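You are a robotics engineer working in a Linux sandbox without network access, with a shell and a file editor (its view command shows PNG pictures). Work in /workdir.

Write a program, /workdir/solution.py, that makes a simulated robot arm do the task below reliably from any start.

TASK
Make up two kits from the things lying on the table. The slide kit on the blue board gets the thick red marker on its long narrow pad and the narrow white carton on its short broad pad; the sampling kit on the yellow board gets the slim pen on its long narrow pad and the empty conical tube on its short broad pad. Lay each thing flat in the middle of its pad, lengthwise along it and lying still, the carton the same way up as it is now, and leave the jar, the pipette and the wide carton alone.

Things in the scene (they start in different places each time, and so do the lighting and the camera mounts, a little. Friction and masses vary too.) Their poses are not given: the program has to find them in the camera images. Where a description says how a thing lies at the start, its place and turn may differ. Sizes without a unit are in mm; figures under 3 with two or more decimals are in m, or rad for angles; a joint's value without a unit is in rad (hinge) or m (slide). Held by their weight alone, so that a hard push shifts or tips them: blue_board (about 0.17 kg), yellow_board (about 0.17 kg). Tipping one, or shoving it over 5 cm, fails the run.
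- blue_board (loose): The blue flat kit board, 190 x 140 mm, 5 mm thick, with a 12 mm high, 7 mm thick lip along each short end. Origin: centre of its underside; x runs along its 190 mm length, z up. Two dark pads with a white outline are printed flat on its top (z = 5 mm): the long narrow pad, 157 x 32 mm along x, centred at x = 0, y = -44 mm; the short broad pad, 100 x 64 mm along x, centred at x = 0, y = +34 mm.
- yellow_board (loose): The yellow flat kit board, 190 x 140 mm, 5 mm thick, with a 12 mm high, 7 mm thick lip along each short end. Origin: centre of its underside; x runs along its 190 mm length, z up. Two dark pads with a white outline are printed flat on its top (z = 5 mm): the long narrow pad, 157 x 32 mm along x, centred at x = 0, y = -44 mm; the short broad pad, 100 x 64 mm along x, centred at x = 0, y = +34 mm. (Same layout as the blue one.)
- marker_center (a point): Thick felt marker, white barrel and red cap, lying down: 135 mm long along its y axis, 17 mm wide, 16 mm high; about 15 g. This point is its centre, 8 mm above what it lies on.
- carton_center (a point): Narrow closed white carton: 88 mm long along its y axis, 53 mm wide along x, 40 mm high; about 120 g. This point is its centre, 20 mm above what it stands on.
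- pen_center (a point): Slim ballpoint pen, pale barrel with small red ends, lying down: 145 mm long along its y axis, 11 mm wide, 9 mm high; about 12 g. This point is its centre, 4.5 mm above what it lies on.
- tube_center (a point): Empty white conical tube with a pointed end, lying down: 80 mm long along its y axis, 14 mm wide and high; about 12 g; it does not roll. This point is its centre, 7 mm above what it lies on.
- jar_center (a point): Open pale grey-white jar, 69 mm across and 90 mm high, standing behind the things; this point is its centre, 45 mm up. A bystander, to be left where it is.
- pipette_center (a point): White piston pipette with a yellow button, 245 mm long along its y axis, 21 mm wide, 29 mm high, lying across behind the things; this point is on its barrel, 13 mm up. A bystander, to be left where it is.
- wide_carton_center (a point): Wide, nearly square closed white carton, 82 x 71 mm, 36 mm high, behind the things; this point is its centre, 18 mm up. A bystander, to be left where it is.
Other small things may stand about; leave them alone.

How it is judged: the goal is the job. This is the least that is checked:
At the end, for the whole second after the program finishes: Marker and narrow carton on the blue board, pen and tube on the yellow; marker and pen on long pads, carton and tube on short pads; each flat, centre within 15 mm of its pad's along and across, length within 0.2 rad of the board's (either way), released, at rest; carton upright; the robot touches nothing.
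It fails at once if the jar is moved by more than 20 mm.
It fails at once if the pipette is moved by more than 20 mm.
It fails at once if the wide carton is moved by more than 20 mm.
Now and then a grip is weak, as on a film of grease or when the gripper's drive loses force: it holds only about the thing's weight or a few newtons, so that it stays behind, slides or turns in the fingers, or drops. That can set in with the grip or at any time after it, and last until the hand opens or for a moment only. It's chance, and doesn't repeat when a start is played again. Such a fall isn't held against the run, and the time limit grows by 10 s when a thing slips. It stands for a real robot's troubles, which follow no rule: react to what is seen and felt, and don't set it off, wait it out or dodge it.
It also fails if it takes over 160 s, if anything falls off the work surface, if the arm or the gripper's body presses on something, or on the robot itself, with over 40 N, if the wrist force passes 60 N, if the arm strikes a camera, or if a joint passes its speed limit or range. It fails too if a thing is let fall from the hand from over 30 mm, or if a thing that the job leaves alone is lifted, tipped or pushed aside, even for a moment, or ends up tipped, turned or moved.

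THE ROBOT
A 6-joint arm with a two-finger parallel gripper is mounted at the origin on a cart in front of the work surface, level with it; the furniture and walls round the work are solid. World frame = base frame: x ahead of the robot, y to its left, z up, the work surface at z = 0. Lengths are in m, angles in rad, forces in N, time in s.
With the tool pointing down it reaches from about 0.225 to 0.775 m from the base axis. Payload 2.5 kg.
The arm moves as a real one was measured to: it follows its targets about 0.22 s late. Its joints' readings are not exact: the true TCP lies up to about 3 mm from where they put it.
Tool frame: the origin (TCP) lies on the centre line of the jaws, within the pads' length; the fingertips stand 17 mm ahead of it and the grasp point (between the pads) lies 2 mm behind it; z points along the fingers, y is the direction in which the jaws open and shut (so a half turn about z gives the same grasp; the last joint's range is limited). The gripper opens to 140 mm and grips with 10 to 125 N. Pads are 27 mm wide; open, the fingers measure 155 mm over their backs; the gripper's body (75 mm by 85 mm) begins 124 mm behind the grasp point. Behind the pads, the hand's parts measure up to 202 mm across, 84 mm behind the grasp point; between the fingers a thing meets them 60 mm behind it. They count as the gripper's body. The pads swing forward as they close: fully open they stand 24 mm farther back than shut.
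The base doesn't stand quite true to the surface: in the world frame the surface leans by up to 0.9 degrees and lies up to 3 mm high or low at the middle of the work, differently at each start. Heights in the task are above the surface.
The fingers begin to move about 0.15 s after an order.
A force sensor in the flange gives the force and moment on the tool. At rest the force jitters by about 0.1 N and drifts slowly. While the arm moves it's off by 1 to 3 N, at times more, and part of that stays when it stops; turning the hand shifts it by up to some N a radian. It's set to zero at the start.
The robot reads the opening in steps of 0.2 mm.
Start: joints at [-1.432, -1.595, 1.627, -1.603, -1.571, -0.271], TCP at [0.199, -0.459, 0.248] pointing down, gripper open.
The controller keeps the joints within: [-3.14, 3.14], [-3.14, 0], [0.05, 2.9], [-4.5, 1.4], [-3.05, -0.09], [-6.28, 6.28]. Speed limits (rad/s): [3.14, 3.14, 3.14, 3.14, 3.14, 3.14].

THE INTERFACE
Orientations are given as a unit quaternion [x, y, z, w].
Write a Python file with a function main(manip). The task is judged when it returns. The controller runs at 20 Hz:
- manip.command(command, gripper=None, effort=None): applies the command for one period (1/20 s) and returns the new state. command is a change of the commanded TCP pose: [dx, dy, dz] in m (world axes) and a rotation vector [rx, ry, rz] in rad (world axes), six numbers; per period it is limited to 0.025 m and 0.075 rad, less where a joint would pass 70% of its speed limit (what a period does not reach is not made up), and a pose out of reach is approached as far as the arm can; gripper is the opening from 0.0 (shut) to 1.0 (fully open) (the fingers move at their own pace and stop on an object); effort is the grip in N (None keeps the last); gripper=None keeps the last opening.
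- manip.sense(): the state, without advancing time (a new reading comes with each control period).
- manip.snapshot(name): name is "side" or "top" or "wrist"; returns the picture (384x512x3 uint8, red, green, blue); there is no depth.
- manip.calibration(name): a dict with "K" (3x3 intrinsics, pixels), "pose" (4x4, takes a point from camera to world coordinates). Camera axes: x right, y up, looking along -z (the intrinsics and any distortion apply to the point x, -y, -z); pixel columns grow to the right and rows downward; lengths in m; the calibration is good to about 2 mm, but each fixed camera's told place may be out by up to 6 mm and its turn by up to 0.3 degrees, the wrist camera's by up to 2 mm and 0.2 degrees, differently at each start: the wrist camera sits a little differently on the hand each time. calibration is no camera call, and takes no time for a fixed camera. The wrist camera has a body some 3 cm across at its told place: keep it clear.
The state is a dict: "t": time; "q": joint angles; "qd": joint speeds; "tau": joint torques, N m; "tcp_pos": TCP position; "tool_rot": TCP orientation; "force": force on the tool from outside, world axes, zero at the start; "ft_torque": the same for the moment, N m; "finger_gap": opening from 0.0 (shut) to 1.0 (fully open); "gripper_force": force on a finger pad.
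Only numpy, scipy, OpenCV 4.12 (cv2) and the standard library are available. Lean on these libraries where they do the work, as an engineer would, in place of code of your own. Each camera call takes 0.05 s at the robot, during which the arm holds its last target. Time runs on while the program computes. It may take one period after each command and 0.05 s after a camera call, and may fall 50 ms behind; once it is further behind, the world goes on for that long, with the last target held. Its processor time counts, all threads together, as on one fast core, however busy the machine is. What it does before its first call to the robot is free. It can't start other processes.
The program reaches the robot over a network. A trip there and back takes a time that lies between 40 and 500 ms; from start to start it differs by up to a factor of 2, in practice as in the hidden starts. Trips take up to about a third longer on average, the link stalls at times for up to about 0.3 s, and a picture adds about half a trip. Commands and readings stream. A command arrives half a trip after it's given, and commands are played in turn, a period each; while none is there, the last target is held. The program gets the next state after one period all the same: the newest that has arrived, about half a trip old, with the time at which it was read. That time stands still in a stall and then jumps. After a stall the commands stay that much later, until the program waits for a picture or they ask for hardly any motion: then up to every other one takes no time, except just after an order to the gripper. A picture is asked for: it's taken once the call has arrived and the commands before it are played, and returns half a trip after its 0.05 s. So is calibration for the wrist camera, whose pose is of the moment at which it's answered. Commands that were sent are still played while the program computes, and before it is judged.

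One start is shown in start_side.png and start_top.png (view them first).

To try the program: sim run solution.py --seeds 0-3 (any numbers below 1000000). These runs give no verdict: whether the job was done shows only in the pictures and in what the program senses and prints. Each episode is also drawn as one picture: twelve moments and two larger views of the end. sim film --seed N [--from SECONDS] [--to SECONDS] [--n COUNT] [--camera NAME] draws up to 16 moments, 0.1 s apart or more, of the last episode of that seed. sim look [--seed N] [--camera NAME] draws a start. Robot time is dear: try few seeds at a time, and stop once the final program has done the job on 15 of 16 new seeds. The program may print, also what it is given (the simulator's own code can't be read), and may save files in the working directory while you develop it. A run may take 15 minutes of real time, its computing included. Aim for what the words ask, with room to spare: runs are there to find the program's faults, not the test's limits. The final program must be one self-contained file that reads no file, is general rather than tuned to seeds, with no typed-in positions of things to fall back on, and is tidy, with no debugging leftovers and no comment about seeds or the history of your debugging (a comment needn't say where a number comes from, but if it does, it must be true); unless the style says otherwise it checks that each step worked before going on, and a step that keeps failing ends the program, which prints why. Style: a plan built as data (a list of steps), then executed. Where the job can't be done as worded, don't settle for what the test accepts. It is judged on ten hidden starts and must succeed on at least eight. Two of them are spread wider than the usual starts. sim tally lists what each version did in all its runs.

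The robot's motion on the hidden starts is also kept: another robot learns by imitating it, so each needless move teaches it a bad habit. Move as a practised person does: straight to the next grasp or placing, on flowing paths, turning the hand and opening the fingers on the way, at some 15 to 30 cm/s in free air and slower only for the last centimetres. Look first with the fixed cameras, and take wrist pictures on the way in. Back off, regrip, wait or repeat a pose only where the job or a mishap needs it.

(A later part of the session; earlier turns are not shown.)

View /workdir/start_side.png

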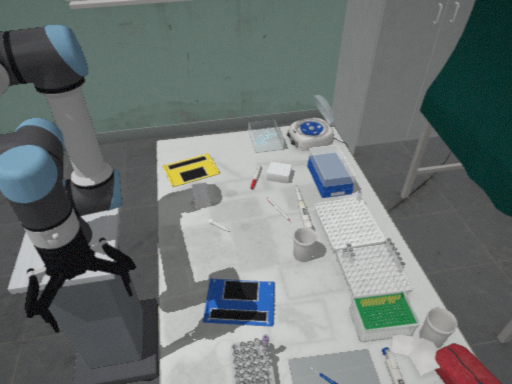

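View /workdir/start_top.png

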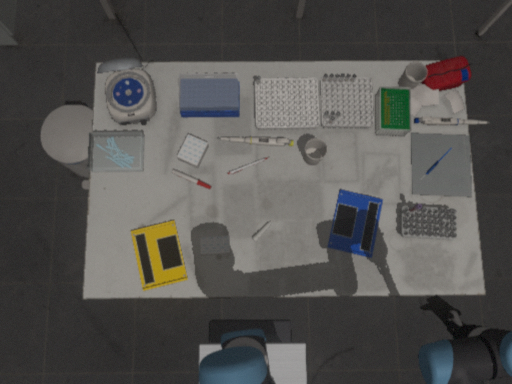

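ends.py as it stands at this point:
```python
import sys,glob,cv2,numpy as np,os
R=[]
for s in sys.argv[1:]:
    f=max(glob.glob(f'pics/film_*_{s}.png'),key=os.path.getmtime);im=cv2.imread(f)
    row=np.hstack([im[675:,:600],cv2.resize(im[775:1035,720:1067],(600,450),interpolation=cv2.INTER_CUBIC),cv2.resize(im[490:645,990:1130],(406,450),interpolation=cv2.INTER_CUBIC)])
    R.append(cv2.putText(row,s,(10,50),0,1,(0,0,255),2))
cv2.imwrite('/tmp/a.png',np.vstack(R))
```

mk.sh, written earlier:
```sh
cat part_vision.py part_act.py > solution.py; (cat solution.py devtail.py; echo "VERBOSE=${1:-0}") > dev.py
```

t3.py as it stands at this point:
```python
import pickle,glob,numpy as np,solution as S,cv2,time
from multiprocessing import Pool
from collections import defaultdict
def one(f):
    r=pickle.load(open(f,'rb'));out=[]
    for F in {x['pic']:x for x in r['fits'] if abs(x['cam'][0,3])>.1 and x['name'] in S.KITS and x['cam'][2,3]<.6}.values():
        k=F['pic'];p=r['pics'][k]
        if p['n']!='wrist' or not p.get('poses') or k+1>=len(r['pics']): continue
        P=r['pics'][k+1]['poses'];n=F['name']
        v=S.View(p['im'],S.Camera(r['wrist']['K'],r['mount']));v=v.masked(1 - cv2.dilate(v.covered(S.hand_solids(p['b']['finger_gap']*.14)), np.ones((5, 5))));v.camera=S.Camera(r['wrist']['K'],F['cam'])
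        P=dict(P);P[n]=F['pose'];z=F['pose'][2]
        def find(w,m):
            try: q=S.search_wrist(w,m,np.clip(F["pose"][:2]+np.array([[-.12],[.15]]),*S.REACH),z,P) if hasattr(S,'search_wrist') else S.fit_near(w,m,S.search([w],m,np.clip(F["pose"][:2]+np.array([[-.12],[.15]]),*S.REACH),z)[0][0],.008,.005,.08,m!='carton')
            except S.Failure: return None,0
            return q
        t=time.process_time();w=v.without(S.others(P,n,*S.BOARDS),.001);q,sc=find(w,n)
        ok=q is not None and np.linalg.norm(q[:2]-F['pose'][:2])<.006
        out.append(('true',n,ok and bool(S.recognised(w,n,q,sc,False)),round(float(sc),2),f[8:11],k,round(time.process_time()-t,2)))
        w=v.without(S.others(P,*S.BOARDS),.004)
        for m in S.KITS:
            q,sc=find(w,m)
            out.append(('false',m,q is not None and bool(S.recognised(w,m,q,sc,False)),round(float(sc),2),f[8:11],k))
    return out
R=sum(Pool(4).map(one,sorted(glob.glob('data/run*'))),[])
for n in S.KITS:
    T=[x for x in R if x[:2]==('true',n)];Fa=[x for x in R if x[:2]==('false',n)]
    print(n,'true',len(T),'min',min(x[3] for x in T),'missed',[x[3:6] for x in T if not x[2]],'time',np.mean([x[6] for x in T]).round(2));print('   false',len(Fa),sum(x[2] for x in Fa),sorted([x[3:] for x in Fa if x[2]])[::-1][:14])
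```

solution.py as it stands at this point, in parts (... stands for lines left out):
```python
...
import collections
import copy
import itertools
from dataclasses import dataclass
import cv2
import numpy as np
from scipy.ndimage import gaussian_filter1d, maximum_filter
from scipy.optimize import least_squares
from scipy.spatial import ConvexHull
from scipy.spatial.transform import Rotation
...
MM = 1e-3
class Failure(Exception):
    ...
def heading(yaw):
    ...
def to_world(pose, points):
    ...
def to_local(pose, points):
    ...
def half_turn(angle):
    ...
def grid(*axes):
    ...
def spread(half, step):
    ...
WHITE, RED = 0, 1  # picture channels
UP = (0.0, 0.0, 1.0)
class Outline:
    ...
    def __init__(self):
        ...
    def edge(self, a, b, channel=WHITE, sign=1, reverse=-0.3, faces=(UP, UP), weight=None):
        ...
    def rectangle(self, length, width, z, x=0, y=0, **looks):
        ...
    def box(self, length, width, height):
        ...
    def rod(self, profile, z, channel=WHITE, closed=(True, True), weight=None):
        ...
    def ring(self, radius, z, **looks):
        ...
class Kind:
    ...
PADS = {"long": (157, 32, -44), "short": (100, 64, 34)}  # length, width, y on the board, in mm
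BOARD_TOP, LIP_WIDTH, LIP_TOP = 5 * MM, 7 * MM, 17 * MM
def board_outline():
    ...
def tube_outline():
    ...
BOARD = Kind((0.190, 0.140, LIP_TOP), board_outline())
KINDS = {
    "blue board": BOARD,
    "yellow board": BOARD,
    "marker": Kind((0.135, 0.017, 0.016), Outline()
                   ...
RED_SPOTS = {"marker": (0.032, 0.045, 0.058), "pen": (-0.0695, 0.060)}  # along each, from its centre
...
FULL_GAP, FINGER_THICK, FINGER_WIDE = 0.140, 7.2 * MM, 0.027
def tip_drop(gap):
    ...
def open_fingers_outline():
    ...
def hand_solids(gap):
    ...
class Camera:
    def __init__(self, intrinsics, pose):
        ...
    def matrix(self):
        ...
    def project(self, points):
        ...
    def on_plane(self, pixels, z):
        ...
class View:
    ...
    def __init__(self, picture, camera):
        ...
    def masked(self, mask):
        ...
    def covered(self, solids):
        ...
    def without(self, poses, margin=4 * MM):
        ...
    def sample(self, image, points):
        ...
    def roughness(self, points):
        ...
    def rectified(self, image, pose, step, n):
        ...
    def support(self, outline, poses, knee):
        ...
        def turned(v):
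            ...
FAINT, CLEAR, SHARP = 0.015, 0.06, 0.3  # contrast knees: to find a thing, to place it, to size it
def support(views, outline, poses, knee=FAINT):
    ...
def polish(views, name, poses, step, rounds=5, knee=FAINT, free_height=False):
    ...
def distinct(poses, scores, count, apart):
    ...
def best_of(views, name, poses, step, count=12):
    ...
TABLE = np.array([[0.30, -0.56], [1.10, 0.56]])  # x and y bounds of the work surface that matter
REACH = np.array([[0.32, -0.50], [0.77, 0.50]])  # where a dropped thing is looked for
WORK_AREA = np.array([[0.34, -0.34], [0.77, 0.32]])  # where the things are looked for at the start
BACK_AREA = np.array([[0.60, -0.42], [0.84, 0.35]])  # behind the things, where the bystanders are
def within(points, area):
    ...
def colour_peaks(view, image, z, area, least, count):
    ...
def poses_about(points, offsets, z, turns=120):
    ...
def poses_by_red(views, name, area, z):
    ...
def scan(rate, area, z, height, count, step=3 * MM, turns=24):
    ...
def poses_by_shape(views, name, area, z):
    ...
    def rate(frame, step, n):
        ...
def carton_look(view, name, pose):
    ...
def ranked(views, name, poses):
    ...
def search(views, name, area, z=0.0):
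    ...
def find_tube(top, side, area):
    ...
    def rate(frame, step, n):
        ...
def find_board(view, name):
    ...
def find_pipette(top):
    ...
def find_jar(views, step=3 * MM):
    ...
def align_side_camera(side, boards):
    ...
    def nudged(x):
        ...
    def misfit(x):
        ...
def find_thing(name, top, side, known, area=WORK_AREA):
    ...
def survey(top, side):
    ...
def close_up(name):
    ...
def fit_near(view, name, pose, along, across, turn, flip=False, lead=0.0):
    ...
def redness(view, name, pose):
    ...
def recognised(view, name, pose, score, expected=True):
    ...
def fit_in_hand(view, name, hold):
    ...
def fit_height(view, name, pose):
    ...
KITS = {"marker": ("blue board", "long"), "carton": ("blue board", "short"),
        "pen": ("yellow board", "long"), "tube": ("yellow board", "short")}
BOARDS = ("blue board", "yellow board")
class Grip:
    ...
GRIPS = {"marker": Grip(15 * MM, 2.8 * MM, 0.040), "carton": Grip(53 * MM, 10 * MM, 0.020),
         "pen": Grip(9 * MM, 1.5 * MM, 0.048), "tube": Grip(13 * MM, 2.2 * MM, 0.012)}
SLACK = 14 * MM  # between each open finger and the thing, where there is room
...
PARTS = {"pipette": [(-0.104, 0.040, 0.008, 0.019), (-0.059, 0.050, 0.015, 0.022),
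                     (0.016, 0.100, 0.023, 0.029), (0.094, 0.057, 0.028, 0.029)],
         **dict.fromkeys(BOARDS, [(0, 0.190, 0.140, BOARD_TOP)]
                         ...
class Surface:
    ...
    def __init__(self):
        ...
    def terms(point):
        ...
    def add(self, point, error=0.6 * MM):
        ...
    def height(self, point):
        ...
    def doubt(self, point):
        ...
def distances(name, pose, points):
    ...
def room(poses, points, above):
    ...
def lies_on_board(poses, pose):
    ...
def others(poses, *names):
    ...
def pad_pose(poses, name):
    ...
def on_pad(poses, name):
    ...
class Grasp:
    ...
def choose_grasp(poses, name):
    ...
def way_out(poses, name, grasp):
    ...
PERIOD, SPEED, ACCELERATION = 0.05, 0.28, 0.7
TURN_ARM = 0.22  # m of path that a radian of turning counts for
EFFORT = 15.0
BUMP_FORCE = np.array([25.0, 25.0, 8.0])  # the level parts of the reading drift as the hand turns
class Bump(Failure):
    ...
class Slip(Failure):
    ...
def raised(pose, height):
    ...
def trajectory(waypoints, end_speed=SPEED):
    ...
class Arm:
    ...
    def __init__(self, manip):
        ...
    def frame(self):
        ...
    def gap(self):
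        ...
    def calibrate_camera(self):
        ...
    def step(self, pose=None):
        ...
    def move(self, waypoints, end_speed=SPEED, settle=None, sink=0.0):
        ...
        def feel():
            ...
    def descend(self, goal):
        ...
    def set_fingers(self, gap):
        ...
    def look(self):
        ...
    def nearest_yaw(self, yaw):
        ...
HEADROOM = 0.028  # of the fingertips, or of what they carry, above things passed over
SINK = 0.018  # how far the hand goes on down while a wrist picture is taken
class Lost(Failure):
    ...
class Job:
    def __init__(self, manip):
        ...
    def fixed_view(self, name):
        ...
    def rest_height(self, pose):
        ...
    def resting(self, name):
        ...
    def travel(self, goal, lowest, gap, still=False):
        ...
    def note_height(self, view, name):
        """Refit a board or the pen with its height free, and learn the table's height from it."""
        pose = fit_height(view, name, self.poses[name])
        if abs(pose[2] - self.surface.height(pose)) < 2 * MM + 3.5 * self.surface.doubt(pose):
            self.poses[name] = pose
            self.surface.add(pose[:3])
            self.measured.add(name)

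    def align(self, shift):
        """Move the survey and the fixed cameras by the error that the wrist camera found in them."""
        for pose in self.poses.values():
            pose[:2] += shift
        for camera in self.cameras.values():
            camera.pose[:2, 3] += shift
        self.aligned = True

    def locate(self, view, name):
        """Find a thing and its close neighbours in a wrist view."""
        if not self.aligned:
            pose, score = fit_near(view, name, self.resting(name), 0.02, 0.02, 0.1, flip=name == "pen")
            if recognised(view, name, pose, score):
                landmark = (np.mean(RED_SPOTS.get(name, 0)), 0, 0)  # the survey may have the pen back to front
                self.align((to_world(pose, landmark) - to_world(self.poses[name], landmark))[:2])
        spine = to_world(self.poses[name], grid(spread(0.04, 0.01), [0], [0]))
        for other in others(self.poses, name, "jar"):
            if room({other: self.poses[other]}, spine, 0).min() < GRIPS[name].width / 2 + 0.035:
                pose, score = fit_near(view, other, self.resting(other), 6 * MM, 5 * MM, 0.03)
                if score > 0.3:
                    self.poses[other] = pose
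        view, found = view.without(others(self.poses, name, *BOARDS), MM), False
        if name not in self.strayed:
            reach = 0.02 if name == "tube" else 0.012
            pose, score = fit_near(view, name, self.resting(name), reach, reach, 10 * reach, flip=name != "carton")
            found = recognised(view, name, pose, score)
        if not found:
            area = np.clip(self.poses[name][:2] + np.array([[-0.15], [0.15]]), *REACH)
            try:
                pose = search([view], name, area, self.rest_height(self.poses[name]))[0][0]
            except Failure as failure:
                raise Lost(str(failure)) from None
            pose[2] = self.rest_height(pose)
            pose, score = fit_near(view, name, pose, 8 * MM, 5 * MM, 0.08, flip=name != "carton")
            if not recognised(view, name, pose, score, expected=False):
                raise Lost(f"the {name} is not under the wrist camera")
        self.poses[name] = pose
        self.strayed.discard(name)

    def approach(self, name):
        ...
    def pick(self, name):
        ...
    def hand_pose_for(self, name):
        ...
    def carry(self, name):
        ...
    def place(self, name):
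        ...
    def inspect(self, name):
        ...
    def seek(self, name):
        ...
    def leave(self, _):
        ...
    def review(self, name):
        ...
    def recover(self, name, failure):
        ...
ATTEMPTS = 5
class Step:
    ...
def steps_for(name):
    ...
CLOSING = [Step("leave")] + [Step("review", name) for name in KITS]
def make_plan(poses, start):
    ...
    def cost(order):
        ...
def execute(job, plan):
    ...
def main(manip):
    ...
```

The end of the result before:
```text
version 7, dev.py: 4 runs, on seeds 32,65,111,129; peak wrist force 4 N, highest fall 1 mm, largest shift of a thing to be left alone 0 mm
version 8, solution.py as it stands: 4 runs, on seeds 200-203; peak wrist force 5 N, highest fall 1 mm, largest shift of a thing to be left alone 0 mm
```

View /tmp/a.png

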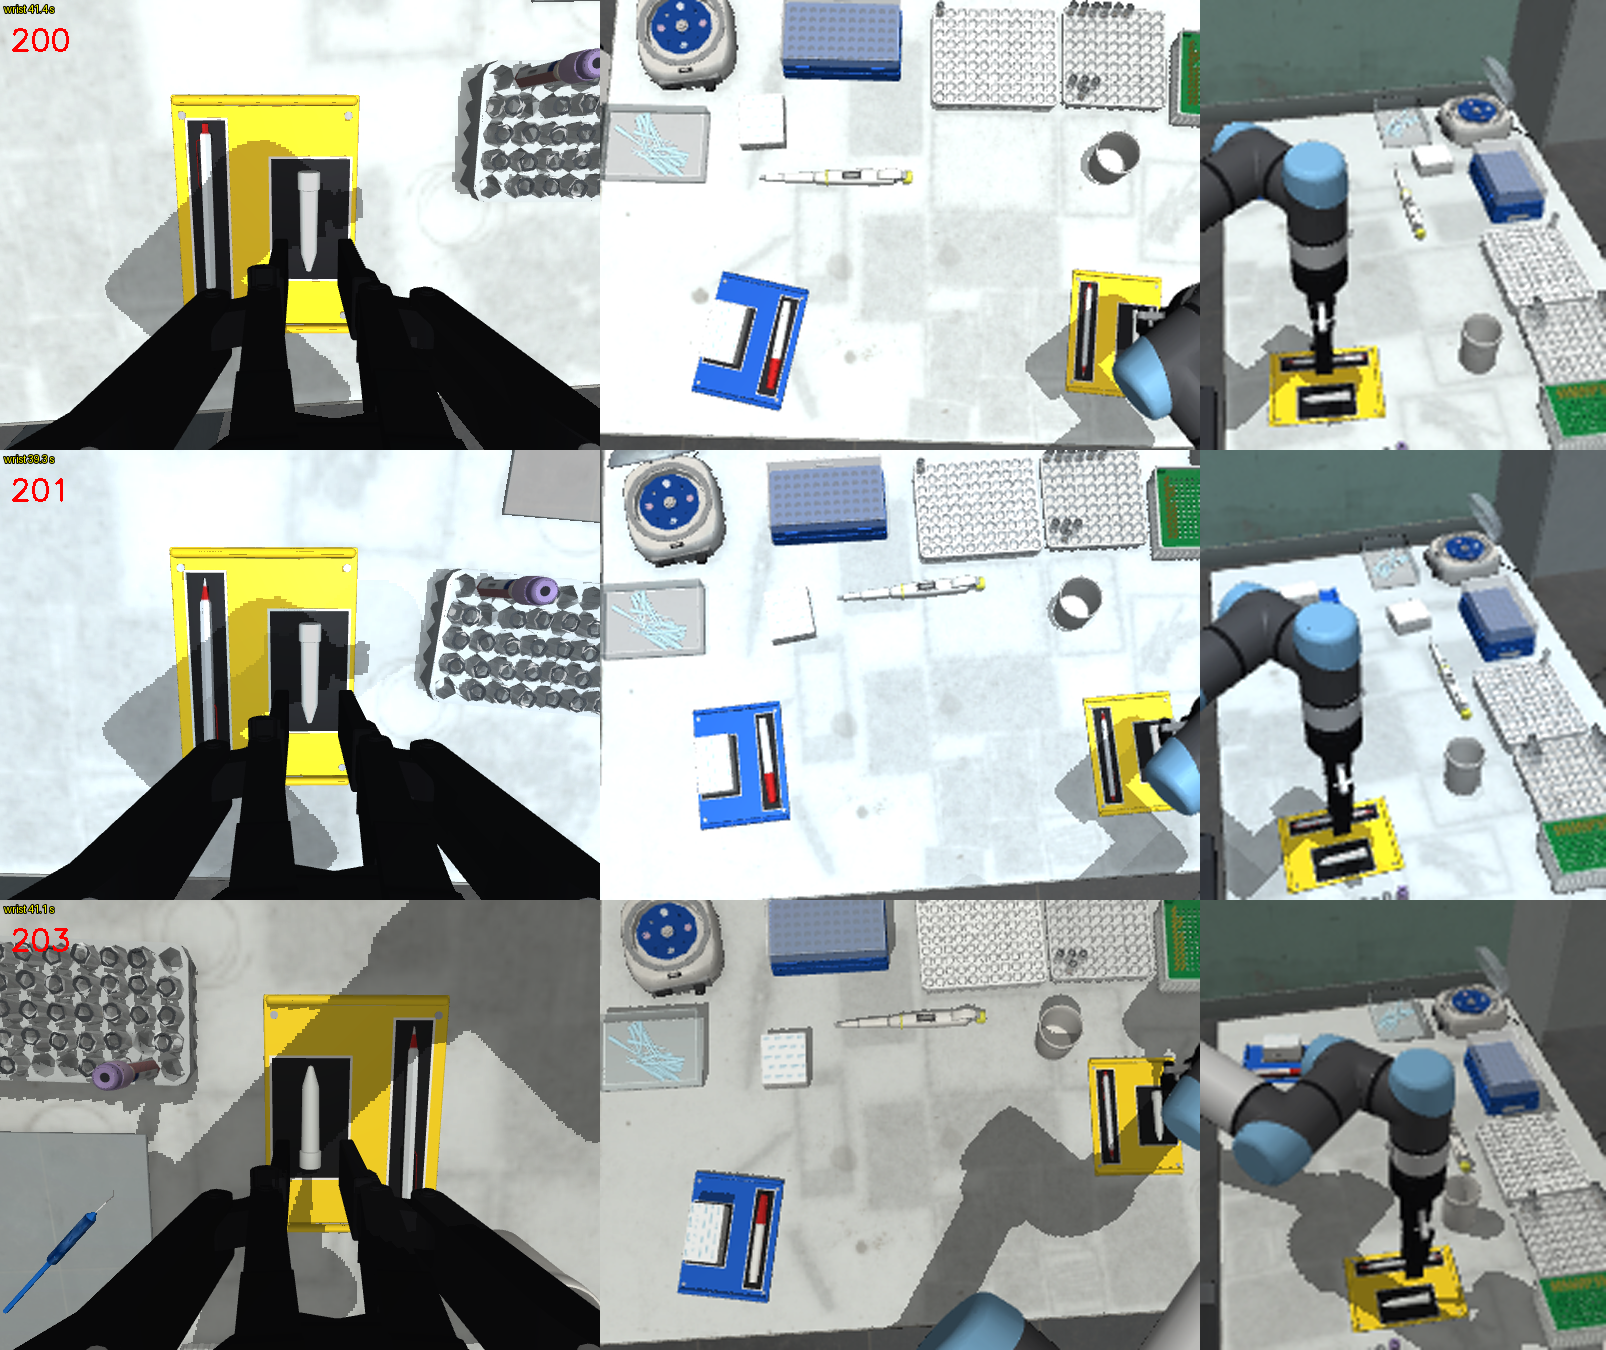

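```bash
cd /workdir; sim run solution.py --seeds 204-207 | grep -v drawn; python3 ends.py 204 205 206 207; sim tally | tail -1
```

View /tmp/a.png

```text
seed 204: ran (39.1 s, 1.95 s of it while the program computed)
  peaks (forces smoothed over 0.04 s; joint_speed as a share of its limit): {'wrist_N': 3.02, 'joint_speed': 0.4}
  printed:
    Both kits are made up.
seed 205: ran (38.66 s, 1.97 s of it while the program computed)
  peaks (forces smoothed over 0.04 s; joint_speed as a share of its limit): {'wrist_N': 4.08, 'joint_speed': 0.29}
  printed:
    Both kits are made up.
seed 206: ran (39.63 s, 1.98 s of it while the program computed)
  peaks (forces smoothed over 0.04 s; joint_speed as a share of its limit): {'wrist_N': 4.74, 'joint_speed': 0.32}
  printed:
    Both kits are made up.
seed 207: ran (41.0 s, 2.05 s of it while the program computed)
  peaks (forces smoothed over 0.04 s; joint_speed as a share of its limit): {'wrist_N': 3.04, 'joint_speed': 0.41}
  printed:
    Both kits are made up.
4 run
version 8, solution.py as it stands: 8 runs, on seeds 200-207; peak wrist force 5 N, highest fall 2 mm, largest shift of a thing to be left alone 0 mm
```

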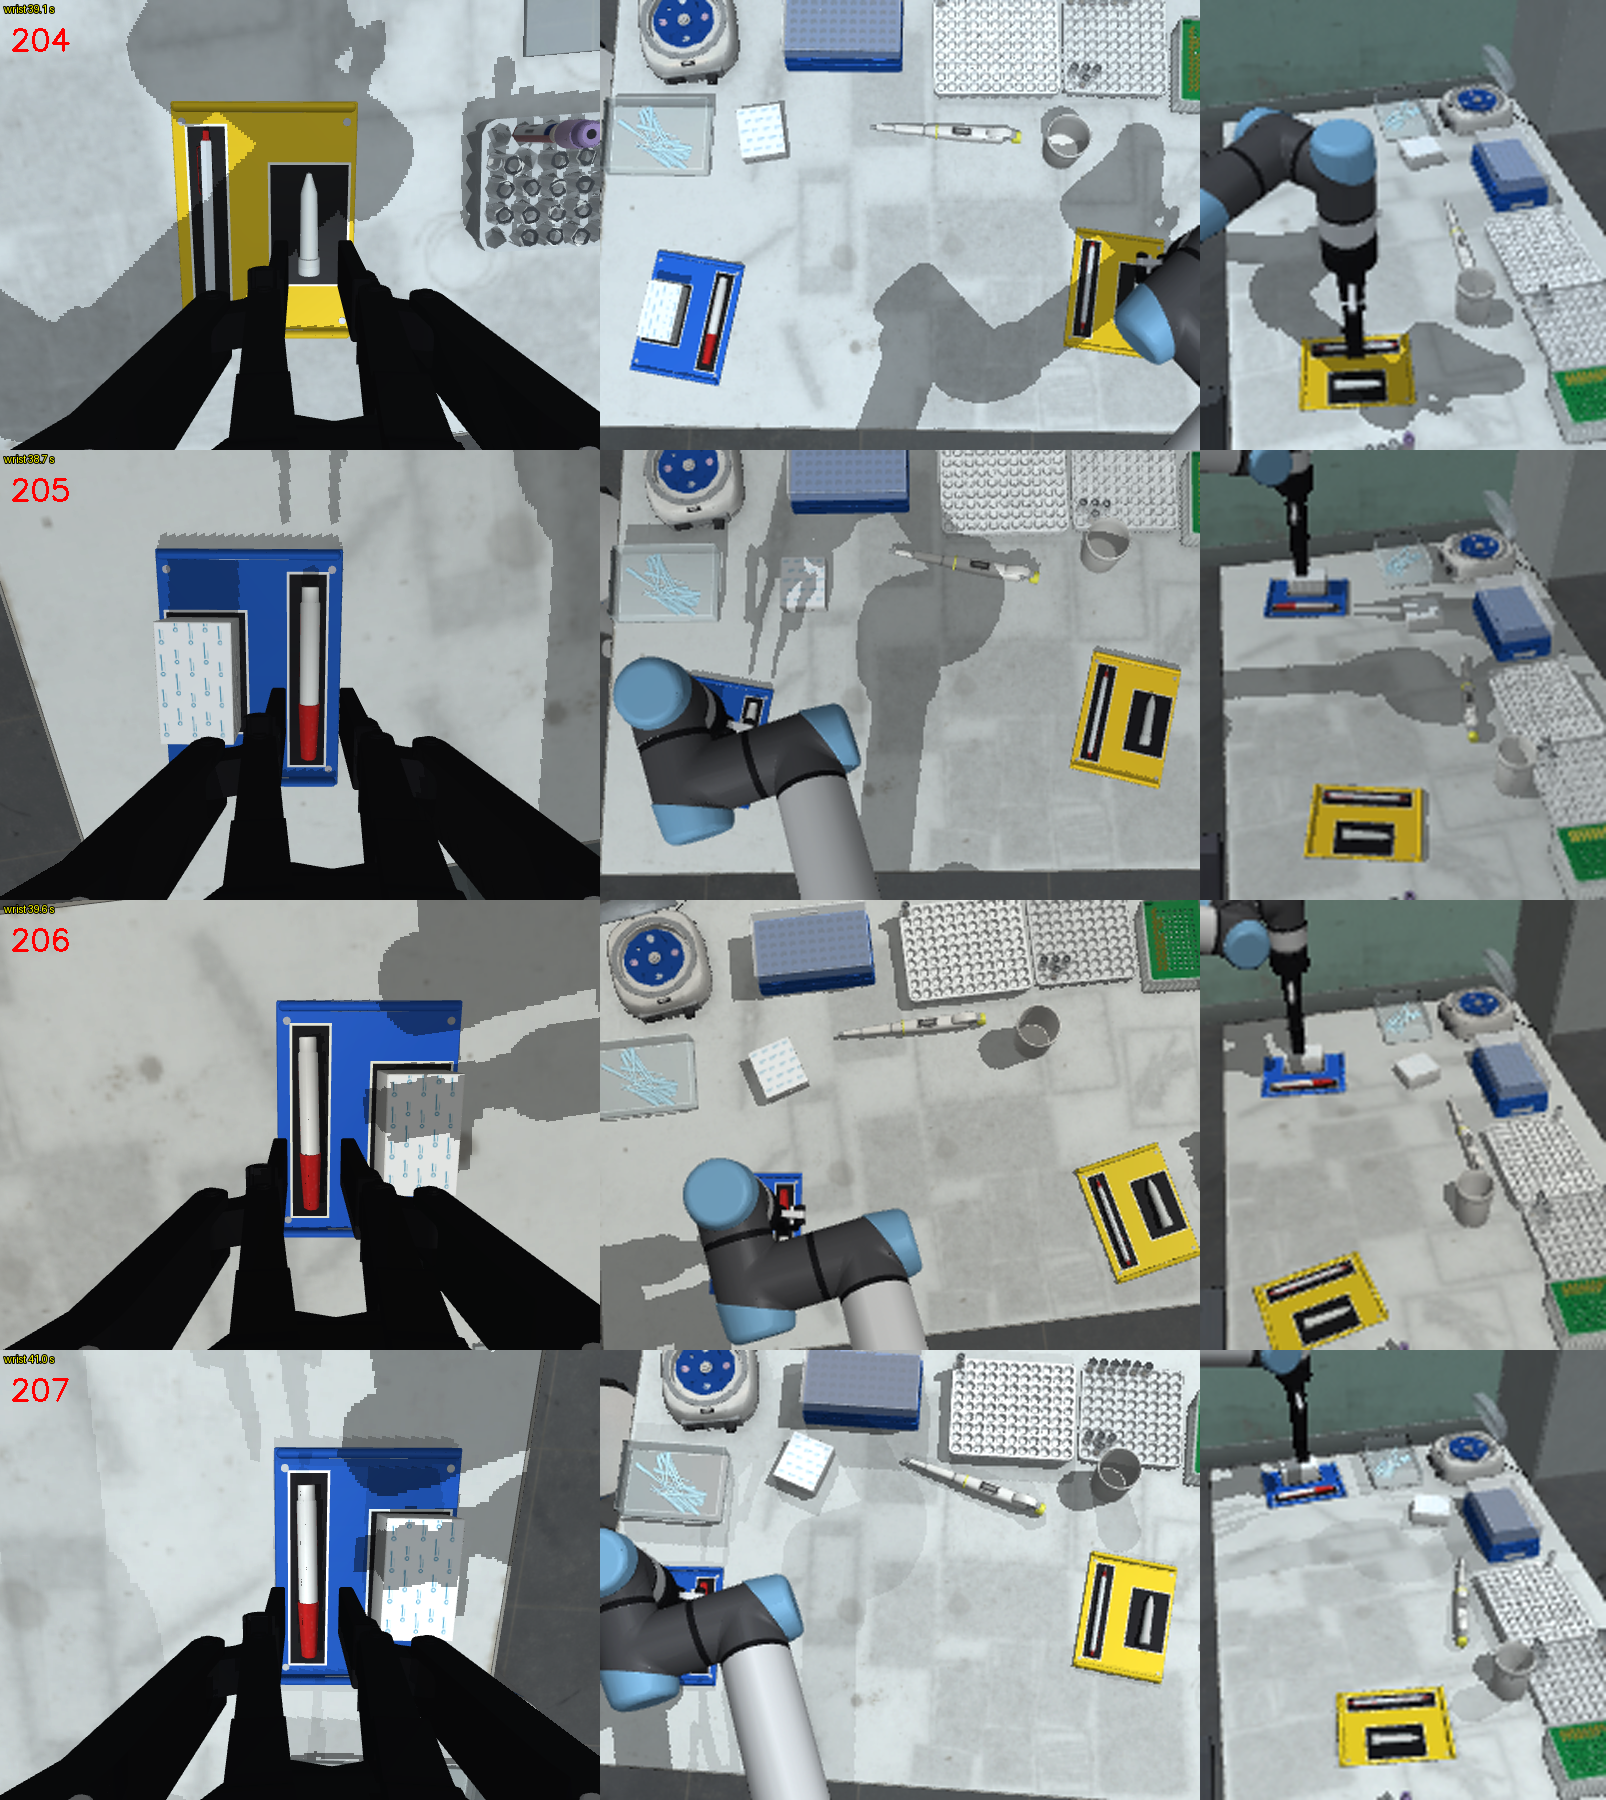

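```bash
cd /workdir; cat solution.py > fault.py; cat >> fault.py <<'E'

_survey = survey
def survey(top, side):
    p = _survey(top, side)
    spots = grid(np.arange(.42, .66, .02), np.arange(-.24, .25, .02), [0])
    ok = (room(p, spots, 0) > .05) & (np.linalg.norm(spots[:, :2] - p['carton'][:2], axis=1) > .22)
    print('true carton', p['carton'], ok.sum()); p['carton'][:2] = spots[ok][0, :2]; return p
_carry, _done = Job.carry, set()
def carry(self, name):
    if name in _done or name == 'carton': return _carry(self, name)
    _done.add(name); a = self.arm; a.holding = None; a.set_fingers(GRIPS[name].width + .01)
    pad = self.hand_pose_for(name); d = pad[:2] - a.target[:2]; d *= .08 / np.linalg.norm(d)
    self.travel(np.r_[a.target[:2] + d, a.target[3] + .7], .03, a.opening); a.opening = 0.
    raise Slip('injected')
Job.carry = carry
E
echo "VERBOSE=0" >> fault.py; cat devtail.py >> fault.py; sim run fault.py --seeds 204
```

```text
seed 204: ran (70.68 s, 3.56 s of it while the program computed)
  peaks (forces smoothed over 0.04 s; joint_speed as a share of its limit): {'wrist_N': 3.34, 'joint_speed': 0.39}
  printed:
    true carton [0.4 0.1 0.  2.6] 59
    carry: injected
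    approach: the carton is not under the wrist camera
    carry: injected
    carry: injected
    approach: the tube is not under the wrist camera
    Both kits are made up.
       height pen [ 465.1 -123.9    4.4 2054.7]
    pick pen 4.6-6.3 gap=7.8 tip=2.1 doubt=0.6 at=[  461.4  -116.8    23.2 -1086.9     0. ] Fz=2.0
    pick pen 11.5-13.1 gap=7.6 tip=2.1 doubt=0.6 at=[  458.9  -114.5    23.3 -1093.1     0. ] Fz=2.9
       hand pen [-0.5 -0.5  0. ] s=0.58
       height yellow board [ 503.5 -304.     3.  3015.8]
    inspect pen 17.1-17.8 OFF=[0.1 0.2 0.3] -0.004
    seek carton 19.9-23.0 
    pick carton 26.4-28.0 gap=52.4 tip=11.3 doubt=1.4 at=[ 409.3  140.4   30.9 -525.2    0. ] Fz=3.1
       hand carton [-0.5  0.   0. ] s=0.41
       height blue board [ 455.8  365.6    7.8 6126.8]
    inspect carton 31.6-32.3 OFF=[0.5 0.5 0. ] 0.007
    pick marker 34.4-36.0 gap=14.4 tip=4.1 doubt=1.3 at=[ 632.1  198.5   26.7 -335.4    0. ] Fz=1.5
    pick marker 40.9-42.5 gap=14.4 tip=4.1 doubt=1.3 at=[ 632.3  197.3   26.7 -353.6    0. ] Fz=1.5
       hand marker [0. 0. 0.] s=0.58
    inspect marker 46.0-46.7 OFF=[-0.   0.2 -0.3] 0.042
    pick tube 49.9-51.7 gap=12.4 tip=3.3 doubt=1.1 at=[  627.3  -191.7    23.3 -1178.4     0. ] Fz=1.7
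    seek tube 55.1-58.2 
    pick tube 61.2-63.2 gap=12.4 tip=3.3 doubt=1.1 at=[  626.3  -193.1    23.3 -1167.6     0. ] Fz=1.6
       hand tube [-1.5  0.   0. ] s=0.58
    inspect tube 66.8-67.5 OFF=[-1.3  0.6 -0.2] 0.011
    moved: pipette 0.1mm 0.000 (0.74/0.74); wide carton 0.1mm 0.005 (0.67/0.67); jar 0.0mm 0.000 (0.60/0.60); blue board 0.3mm 0.000 (0.78/0.58); yellow board 0.4mm 0.000 (0.82/0.70)
    saved 016_991
seed 204 drawn, picture: /workdir/pics/film_27_204.png
1 run
```

```bash
cd /workdir; export OMP_NUM_THREADS=1; python3 - <<'E'
import pickle,glob,numpy as np,cv2
r=pickle.load(open(glob.glob('data/run016*')[0],'rb'))
for F in r['fits']:
    if F['name']=='tube': print(F['pic'],F['pose'].round(3),round(F['score'],2))
ks=[k for k,p in enumerate(r['pics']) if p['n']=='wrist' and p['b']['finger_gap']>.9][1:]
print(ks);cv2.imwrite('/tmp/a.png',np.hstack([r['pics'][k]['im'][...,::-1] for k in ks]))
E
```

View /tmp/a.png

```text
19 [ 6.270e-01 -1.920e-01  3.000e-03  5.105e+00] 0.76
20 [ 4.650e-01 -2.250e-01  4.000e-03  6.104e+00] 0.51
23 [ 6.260e-01 -1.930e-01  3.000e-03  5.116e+00] 0.81
24 [-2.000e-03  0.000e+00 -2.000e-02  6.283e+00] 0.58
25 [ 0.5   -0.339  0.008  6.171] 0.83
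27 [ 0.501 -0.339  0.008  6.165] 0.86
[4, 15, 20]
```

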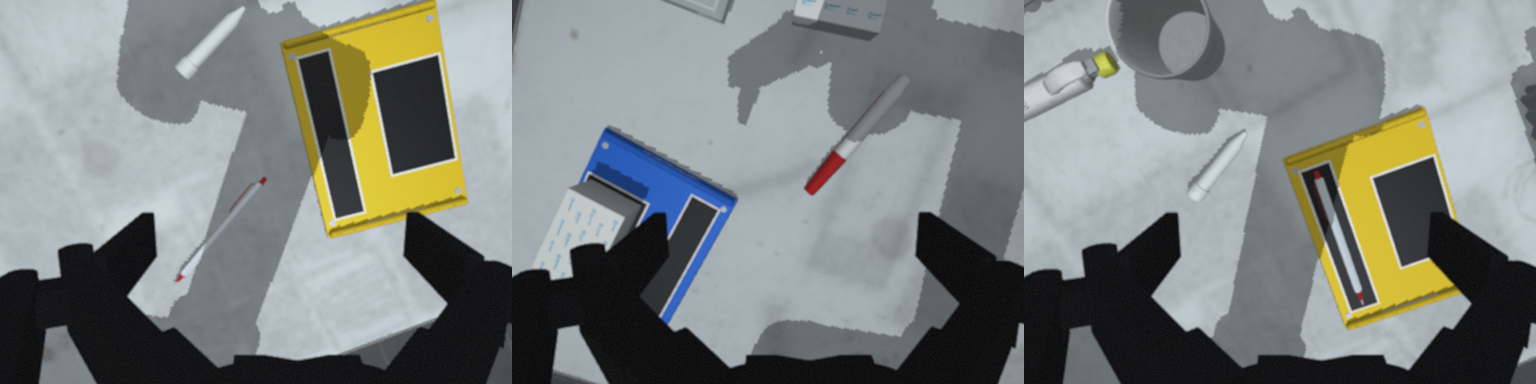

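```bash
cd /workdir; export OMP_NUM_THREADS=1 OPENBLAS_NUM_THREADS=1; cat > t7.py <<'E'
import pickle,glob,numpy as np,solution as S,tubes,time
r=pickle.load(open(glob.glob('data/run016*')[0],'rb'))
F={x['pic']:x for x in r['fits']}
true=[x for x in r['fits'] if x['name']=='tube' and x['pic']==23][0]['pose']
for k in (20,4):
    P=r['pics'][k]['poses'];v=tubes.view(r,k,F[k]['cam']).without(S.others(P,'tube',*S.BOARDS),.001)
    print(k,'local',S.fit_near(v,'tube',true,.006,.006,.1))
    area=np.clip(P['tube'][:2]+np.array([[-.15],[.15]]),*S.REACH)
    c=S.poses_by_shape([v],'tube',area,.004);d=np.linalg.norm(c[:,:2]-true[:2],axis=1);sc=S.support([v],S.KINDS['tube'].outline,c)
    print(len(c),[(np.round(S.to_local(true,c[i,:3])[:2]*1e3,1).tolist(),round((c[i,3]-true[3]+np.pi)%(2*np.pi)-np.pi,2),round(sc[i],2),int((sc>sc[i]).sum())) for i in np.nonzero(d<.03)[0]])
    t=time.process_time();q,s=S.search([v],'tube',area,.004);print(q[:3].round(3),s[:3],time.process_time()-t)
E
python3 t7.py
```

```text
20 local (array([ 6.27123079e-01, -1.91899184e-01,  3.07436693e-03,  5.10958681e+00]), np.float64(0.7765823622792959))
240 [([22.9, -3.2], np.float64(2.87), np.float64(0.22), 76), ([19.4, 17.8], np.float64(-3.02), np.float64(0.24), 59), ([6.5, 1.1], np.float64(3.13), np.float64(0.44), 2), ([6.3, -8.0], np.float64(2.74), np.float64(0.18), 112), ([-1.5, -20.1], np.float64(-2.1), np.float64(0.05), 232), ([22.9, -3.2], np.float64(-0.27), np.float64(0.26), 44), ([19.4, 17.8], np.float64(0.12), np.float64(0.23), 75), ([6.5, 1.1], np.float64(-0.01), np.float64(0.47), 0), ([6.3, -8.0], np.float64(-0.4), np.float64(0.21), 91), ([-1.5, -20.1], np.float64(1.04), np.float64(0.07), 213)]
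[[ 6.280e-01 -1.950e-01  4.000e-03  5.107e+00]
 [ 4.300e-01 -2.610e-01  4.000e-03  4.401e+00]
 [ 4.660e-01 -2.420e-01  4.000e-03  2.880e+00]] [0.64048363 0.55879679 0.4942687 ] 0.033756373000000006
4 local (array([ 6.27712479e-01, -1.92247734e-01,  3.07436693e-03,  5.08912806e+00]), np.float64(0.8328086245698588))
240 [([6.3, 3.3], np.float64(-3.02), np.float64(0.37), 13), ([6.7, 2.4], np.float64(-2.89), np.float64(0.2), 87), ([27.7, -2.4], np.float64(2.87), np.float64(0.34), 26), ([-11.6, 1.2], np.float64(-3.02), np.float64(0.53), 2), ([-8.6, 1.5], np.float64(3.0), np.float64(0.6), 1), ([-11.5, 2.3], np.float64(2.87), np.float64(0.37), 15), ([6.7, 2.4], np.float64(3.0), np.float64(0.44), 8), ([-11.5, 0.8], np.float64(-2.89), np.float64(0.34), 27), ([6.4, 1.4], np.float64(3.13), np.float64(0.49), 3), ([2.5, 6.0], np.float64(-2.76), np.float64(0.14), 142), ([12.0, 20.0], np.float64(2.08), np.float64(0.07), 208), ([-6.3, 9.7], np.float64(-2.63), np.float64(0.1), 178), ([9.2, 21.6], np.float64(1.95), np.float64(0.02), 231), ([-15.4, 19.5], np.float64(-2.1), np.float64(0.1), 181), ([6.3, 3.3], np.float64(0.12), np.float64(0.37), 14), ([6.7, 2.4], np.float64(0.25), np.float64(0.25), 57), ([27.7, -2.4], np.float64(-0.27), np.float64(0.36), 17), ([-11.6, 1.2], np.float64(0.12), np.float64(0.45), 6), ([-8.6, 1.5], np.float64(-0.14), np.float64(0.47), 5), ([-11.5, 2.3], np.float64(-0.27), np.float64(0.32), 32), ([6.7, 2.4], np.float64(-0.14), np.float64(0.48), 4), ([-11.5, 0.8], np.float64(0.25), np.float64(0.29), 38), ([6.4, 1.4], np.float64(-0.01), np.float64(0.61), 0), ([2.5, 6.0], np.float64(0.38), np.float64(0.17), 120), ([12.0, 20.0], np.float64(-1.06), np.float64(0.12), 166), ([-6.3, 9.7], np.float64(0.51), np.float64(0.18), 102), ([9.2, 21.6], np.float64(-1.19), np.float64(0.06), 213), ([-15.4, 19.5], np.float64(1.04), np.float64(0.01), 233)]
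[[ 6.270e-01 -1.930e-01  4.000e-03  5.098e+00]
 [ 6.260e-01 -1.880e-01  4.000e-03  5.084e+00]
 [ 6.240e-01 -1.830e-01  4.000e-03  1.942e+00]] [0.82835277 0.71229476 0.69878972] 0.033716493000000014
```

```bash
cd /workdir; export OMP_NUM_THREADS=1 OPENBLAS_NUM_THREADS=1
python3 - <<'E'
a=open('part_act.py').read()
old=a[a.index("        if not found:\n"):a.index("        self.poses[name] = pose\n        self.strayed.discard(name)")]
a=a.replace(old,'''        if not found:
            pose = self.look_around(view, name)
''')
a=a.replace('''    def locate(self, view, name):''','''    def look_around(self, view, name):
        """Find a thing in a wrist view when it is not just where it was expected."""
        area = np.clip(self.poses[name][:2] + np.array([[-0.15], [0.15]]), *REACH)
        try:
            candidates = distinct(*search([view], name, area, self.rest_height(self.poses[name])), 4, 0.015)
        except Failure as failure:
            raise Lost(str(failure)) from None
        candidates[:, 2] = [self.rest_height(pose) for pose in candidates]
        fits = [fit_near(view, name, pose, 8 * MM, 5 * MM, 0.08, flip=name != "carton") for pose in candidates]
        if name != "carton":  # whose candidates are ranked by more than their edges
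            fits.sort(key=lambda fit: -fit[1])
        for pose, score in fits:
            if recognised(view, name, pose, score, expected=False):
                return pose
        raise Lost(f"the {name} is not under the wrist camera")

    def locate(self, view, name):''')
open('part_act.py','w').write(a)
t=open('t3.py').read()
i=t.index("            try: q=");j=t.index("        t=time.process_time();w=")
t=t[:i]+'''            J=S.Job.__new__(S.Job);J.poses=dict(P);J.poses[m]=F['pose']+[.02,.03,0,0];z0=z-S.BOARD_TOP*S.lies_on_board(P,F['pose']);J.rest_height=lambda p:z0+S.BOARD_TOP*S.lies_on_board(P,p)
            try: q=J.look_around(w,m)
            except S.Failure: return None,0
            return q,S.support([w],S.KINDS[S.close_up(m)].outline,q[None])[0]
'''+t[j:]
open('t8.py','w').write(t)
E
cp solution.py v8.py; sh mk.sh; python3 t8.py
```

```text
marker true 25 min 0.5 missed [(0.68, '007', 11)] time 0.07
   false 105 2 [(0.36, '012', 12), (0.35, '013', 11)]
carton true 24 min 0.0 missed [(0.0, '009', 7), (0.0, '016', 8)] time 0.12
   false 105 10 [(0.72, '013', 8), (0.69, '006', 14), (0.65, '015', 16), (0.64, '014', 14), (0.64, '012', 12), (0.63, '016', 19), (0.62, '009', 12), (0.59, '007', 5), (0.58, '016', 20), (0.58, '010', 11)]
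pen true 25 min 0.53 missed [] time 0.04
   false 105 1 [(0.34, '006', 3)]
tube true 31 min 0.0 missed [(0.0, '015', 12), (0.0, '015', 14), (0.78, '016', 20)] time 0.09
   false 105 8 [(0.78, '016', 20), (0.64, '009', 9), (0.61, '014', 9), (0.61, '007', 11), (0.61, '007', 5), (0.6, '015', 5), (0.59, '016', 23), (0.59, '016', 15)]
```

```bash
cd /workdir; export OMP_NUM_THREADS=1 OPENBLAS_NUM_THREADS=1
python3 - <<'E'
a=open('part_act.py').read()
old=a[a.index("        try:\n            candidates = distinct("):a.index("    def locate(self")]
a=a.replace(old,'''        count = 1 if name == "carton" else 4  # the search ranks cartons by more than their edges
        try:
            candidates = distinct(*search([view], name, area, self.rest_height(self.poses[name])), count, 0.015)
        except Failure as failure:
            raise Lost(str(failure)) from None
        candidates[:, 2] = [self.rest_height(pose) for pose in candidates]
        fits = [fit_near(view, name, pose, 8 * MM, 5 * MM, 0.08, flip=name != "carton") for pose in candidates]
        for pose, score in sorted(fits, key=lambda fit: -fit[1]):
            if recognised(view, name, pose, score, expected=False):
                return pose
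        raise Lost(f"the {name} is not under the wrist camera")

''')
open('part_act.py','w').write(a)
E
sh mk.sh; python3 t8.py; diff v8.py solution.py; sed -n '/^def execute/,$p' solution.py
```

```text
marker true 25 min 0.5 missed [(0.68, '007', 11)] time 0.07
   false 105 2 [(0.36, '012', 12), (0.35, '013', 11)]
carton true 24 min 0.0 missed [(0.0, '009', 7), (0.0, '016', 8)] time 0.1
   false 105 5 [(0.72, '013', 8), (0.69, '006', 14), (0.64, '012', 12), (0.62, '009', 12), (0.58, '010', 11)]
pen true 25 min 0.53 missed [] time 0.04
   false 105 1 [(0.34, '006', 3)]
tube true 31 min 0.0 missed [(0.0, '015', 12), (0.0, '015', 14), (0.78, '016', 20)] time 0.1
   false 105 8 [(0.78, '016', 20), (0.64, '009', 9), (0.61, '014', 9), (0.61, '007', 11), (0.61, '007', 5), (0.6, '015', 5), (0.59, '016', 23), (0.59, '016', 15)]
1011a1012,1026
>     def look_around(self, view, name):
>         """Find a thing in a wrist view when it is not just where it was expected."""
>         area = np.clip(self.poses[name][:2] + np.array([[-0.15], [0.15]]), *REACH)
>         count = 1 if name == "carton" else 4  # the search ranks cartons by more than their edges
>         try:
>             candidates = distinct(*search([view], name, area, self.rest_height(self.poses[name])), count, 0.015)
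>         except Failure as failure:
>             raise Lost(str(failure)) from None
>         candidates[:, 2] = [self.rest_height(pose) for pose in candidates]
>         fits = [fit_near(view, name, pose, 8 * MM, 5 * MM, 0.08, flip=name != "carton") for pose in candidates]
>         for pose, score in sorted(fits, key=lambda fit: -fit[1]):
>             if recognised(view, name, pose, score, expected=False):
>                 return pose
>         raise Lost(f"the {name} is not under the wrist camera")
> 
1031,1039c1046
<             area = np.clip(self.poses[name][:2] + np.array([[-0.15], [0.15]]), *REACH)
<             try:
<                 pose = search([view], name, area, self.rest_height(self.poses[name]))[0][0]
<             except Failure as failure:
<                 raise Lost(str(failure)) from None
<             pose[2] = self.rest_height(pose)
<             pose, score = fit_near(view, name, pose, 8 * MM, 5 * MM, 0.08, flip=name != "carton")
<             if not recognised(view, name, pose, score, expected=False):
<                 raise Lost(f"the {name} is not under the wrist camera")
---
>             pose = self.look_around(view, name)
def execute(job, plan):
    """Do the steps in turn. After a failed one, that thing's steps are planned anew."""
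    failures = collections.Counter()
    while plan:
        step = plan.pop(0)
        rest = [s for s in plan if s.thing != step.thing and s not in CLOSING] + CLOSING
        try:
            if getattr(job, step.action)(step.thing):
                plan = rest
        except Failure as failure:
            print(f"{step.action}: {failure}")
            failures[step.thing] += 1
            if step.thing is None or failures[step.thing] == ATTEMPTS:
                raise
            plan = job.recover(step.thing, failure) + rest


def main(manip):
    try:
        job = Job(manip)
        execute(job, make_plan(job.poses, job.arm.target))
        print("Both kits are made up.")
    except Failure as failure:
        print(f"Stopped: {failure}.")
```

```bash
cd /workdir; export OMP_NUM_THREADS=1 OPENBLAS_NUM_THREADS=1; cat ev.py | head -40
```

```text
import pickle,sys,time,cv2,numpy as np,importlib
from multiprocessing import Pool
import solution as S
cal=pickle.load(open('data/cal.pkl','rb'))
def views(s):
    return [S.View(cv2.imread(f'looks/{n}_{s}.png')[...,::-1],S.Camera(cal[s][n]['K'],cal[s][n]['pose'])) for n in('top','side')]
def one(s):
    log={};orig=S.best_of
    def bo(v,name,*a,**k):
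        p,sc=orig(v,name,*a,**k); far=np.linalg.norm(p[:,:2]-p[0,:2],axis=1)>.03
        log[name]=(sc[0],sc[far].max() if far.any() else 0); return p,sc
    S.best_of=bo; os=S.ranked
    def se(v,name,*a):
        p,sc=os(v,name,*a); far=np.linalg.norm(p[:,:2]-p[0,:2],axis=1)>.03
        log[name]=(sc[0],sc[far].max() if far.any() else 0); return p,sc
    S.ranked=se; ot=S.scan
    def sca(*a,**k):
        p,sc=ot(*a,**k); far=np.linalg.norm(p[:,:2]-p[0,:2],axis=1)>.04
        log['tube']=(sc[0],sc[far].max() if far.any() else 0); return p,sc
    S.scan=sca
    t=time.process_time(); v=views(s)
    try: P=S.survey(*v)
    except S.Failure as e: print(s,e);P={}
    S.best_of=orig;S.ranked=os;S.scan=ot
    t=time.process_time()-t
    im=cv2.convertScaleAbs(cv2.resize(cv2.imread(f'looks/top_{s}.png'),None,fx=1.5,fy=1.5,interpolation=cv2.INTER_CUBIC),alpha=1.4)
    for k,(n,p) in enumerate(P.items()):
        L,W,H=S.KINDS[n].size
        c=np.array([[-1,-1],[1,-1],[1,1],[-1,1]])*[L/2+.005,W/2+.005]
        uv=v[0].camera.project(S.to_world(p,np.c_[c,[H if W>.03 else H/2]*4]))*1.5+.25
        col={'tube':(255,0,255),'carton':(0,160,0),'wide carton':(0,0,255),'pen':(255,0,0)}.get(n,(0,120,255))
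        cv2.polylines(im,[(uv*16).astype(np.int32)],True,col,1,cv2.LINE_AA,4)
    im=im[130:440,150:620].copy(); cv2.putText(im,str(s),(5,300),0,.7,(0,0,255),2)
    return s,P,log,t,im
if __name__=='__main__':
    seeds=sorted(cal) if len(sys.argv)<2 else list(map(int,sys.argv[1:]))
    R=Pool(4).map(one,seeds)
    pickle.dump({r[0]:r[1] for r in R},open('/tmp/poses.pkl','wb'))
    print('time',np.mean([r[3] for r in R]))
    for n in R[0][2]:
```

```bash
cd /workdir; export OMP_NUM_THREADS=1 OPENBLAS_NUM_THREADS=1; python3 - <<'E'
import ev,solution as S,cv2,numpy as np
s,P,log,t,im=ev.one(999);top,side=ev.views(999);P=S.survey(top,side);print(P['carton'],P['tube'])
p=P['carton']
for i in range(3):
    top,side=top.without({'carton':p}),side.without({'carton':p})
    p=S.find_thing('carton',top,side,S.others(P,'carton',*S.BOARDS),S.REACH);print(p)
    uv=top.camera.project(p[None,:3]+[0,0,.04])[0]*1.5-[150,130];cv2.putText(im,str(i),tuple(uv.astype(int).tolist()),0,.5,(0,0,255),1)
cv2.imwrite('/tmp/a.png',np.hstack([cv2.resize(im,None,fx=2,fy=2),cv2.resize(cv2.imread('looks/side_999.png'),(826,620))]))
E
```

View /tmp/a.png

```text
[ 0.4067589  -0.18103133  0.          1.75578693] [ 0.48409895 -0.02848083  0.          2.2252948 ]
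[ 0.58958478 -0.44649966  0.          1.73155966]
[0.41193858 0.25391145 0.         0.34575393]
[ 0.55866393 -0.2587813   0.          0.20543121]
```

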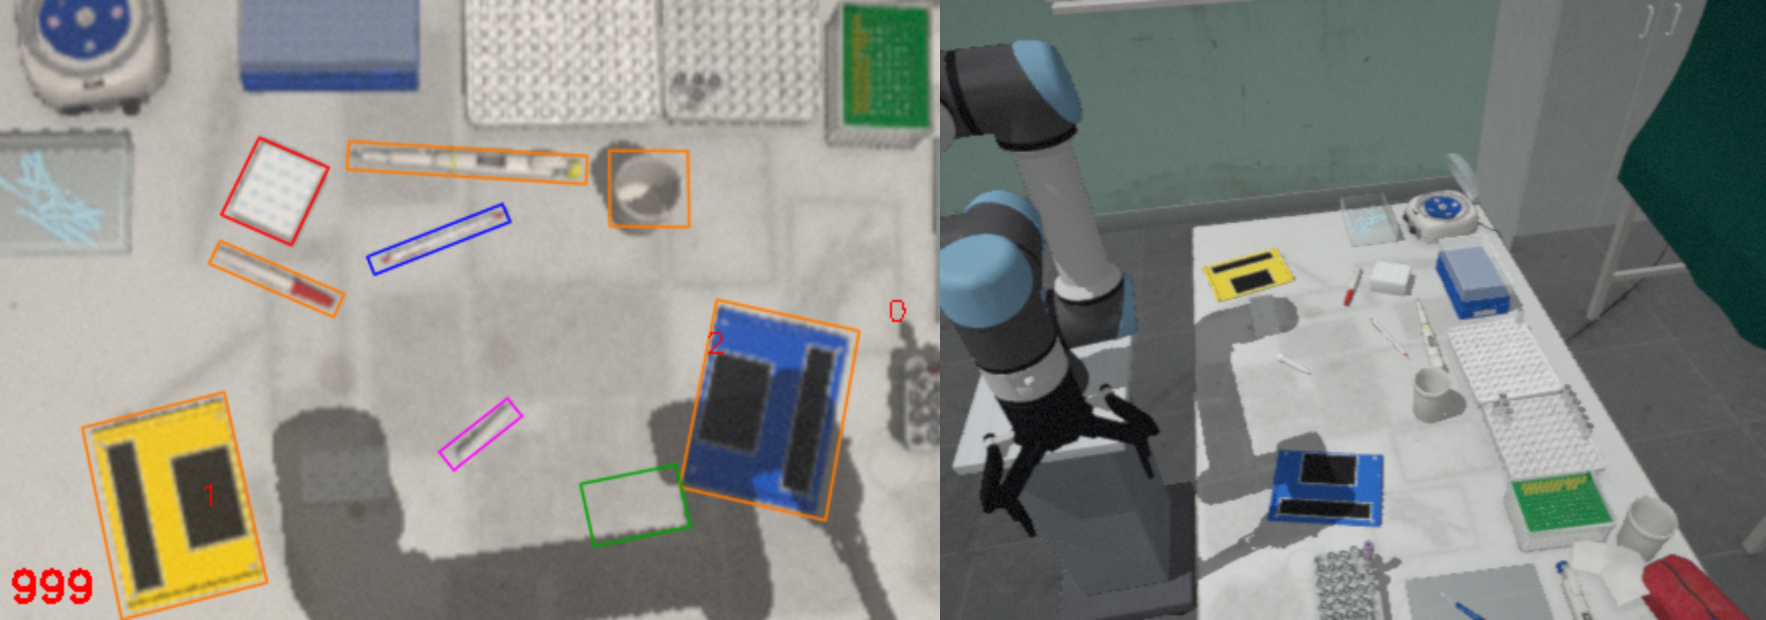

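```bash
cd /workdir; export OMP_NUM_THREADS=1 OPENBLAS_NUM_THREADS=1; cat > t9.py <<'E'
import ev,solution as S,cv2,numpy as np
np.set_printoptions(precision=3,suppress=True)
top,side=ev.views(999);P=S.survey(top,side)
c=top.camera.on_plane(np.array([[(343/2+150)/1.5,(476/2+130)/1.5]]),.04)[0]
table=S.grid(*S.TABLE.T,[0.]);V=[v.masked(v.covered([table])).without(S.others(P,'carton','tube')) for v in(top,side)]
ps=np.r_[c[:2],0,1.57]+S.grid(S.spread(.01,.002),S.spread(.01,.002),[0],S.spread(.2,.05))
q,s=S.ranked(V,'carton',ps);o=S.KINDS['carton'].outline
for p in(q[0],P['carton']): print(p,[S.support([v],o,p[None])[0].round(2) for v in V],[round(S.carton_look(v,'carton',p),3) for v in V])
for v in V: print(S.ranked([v],'carton',ps)[0][0],S.ranked([v],'carton',ps)[1][0])
cand=S.poses_by_shape(V,'carton',S.WORK_AREA,0);print(cand[np.linalg.norm(cand[:,:2]-q[0,:2],axis=1)<.03])
a,b=S.search(V,'carton',S.WORK_AREA);print(np.c_[a,b][:8])
cv2.imwrite('/tmp/a.png',np.hstack([cv2.convertScaleAbs(v.rectified(v.rgb[...,::-1].copy(),q[0]+[0,0,.04,0],.0004,500),alpha=2) for v in V]))
E
python3 t9.py
```

View /tmp/a.png

```text
[0.441 0.106 0.    1.716] [np.float64(0.45), np.float64(0.33)] [np.float32(0.018), np.float32(0.014)]
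[ 0.407 -0.181  0.     1.756] [np.float64(0.41), np.float64(0.35)] [np.float32(-0.07), np.float32(-0.025)]
[0.443 0.107 0.    1.62 ] 0.48218898097737795
[0.441 0.098 0.    1.689] 0.35966793797709656
[]
[[ 0.407 -0.181  0.     1.756  0.332]
 [ 0.403 -0.143  0.     1.812  0.312]
 [ 0.406 -0.008  0.     0.243  0.304]
 [ 0.555  0.11   0.    -0.045  0.303]
 [ 0.555  0.11   0.     3.095  0.303]
 [ 0.41  -0.016  0.     0.514  0.294]
 [ 0.41  -0.018  0.     0.528  0.292]
 [ 0.426 -0.185  0.     0.081  0.283]]
```

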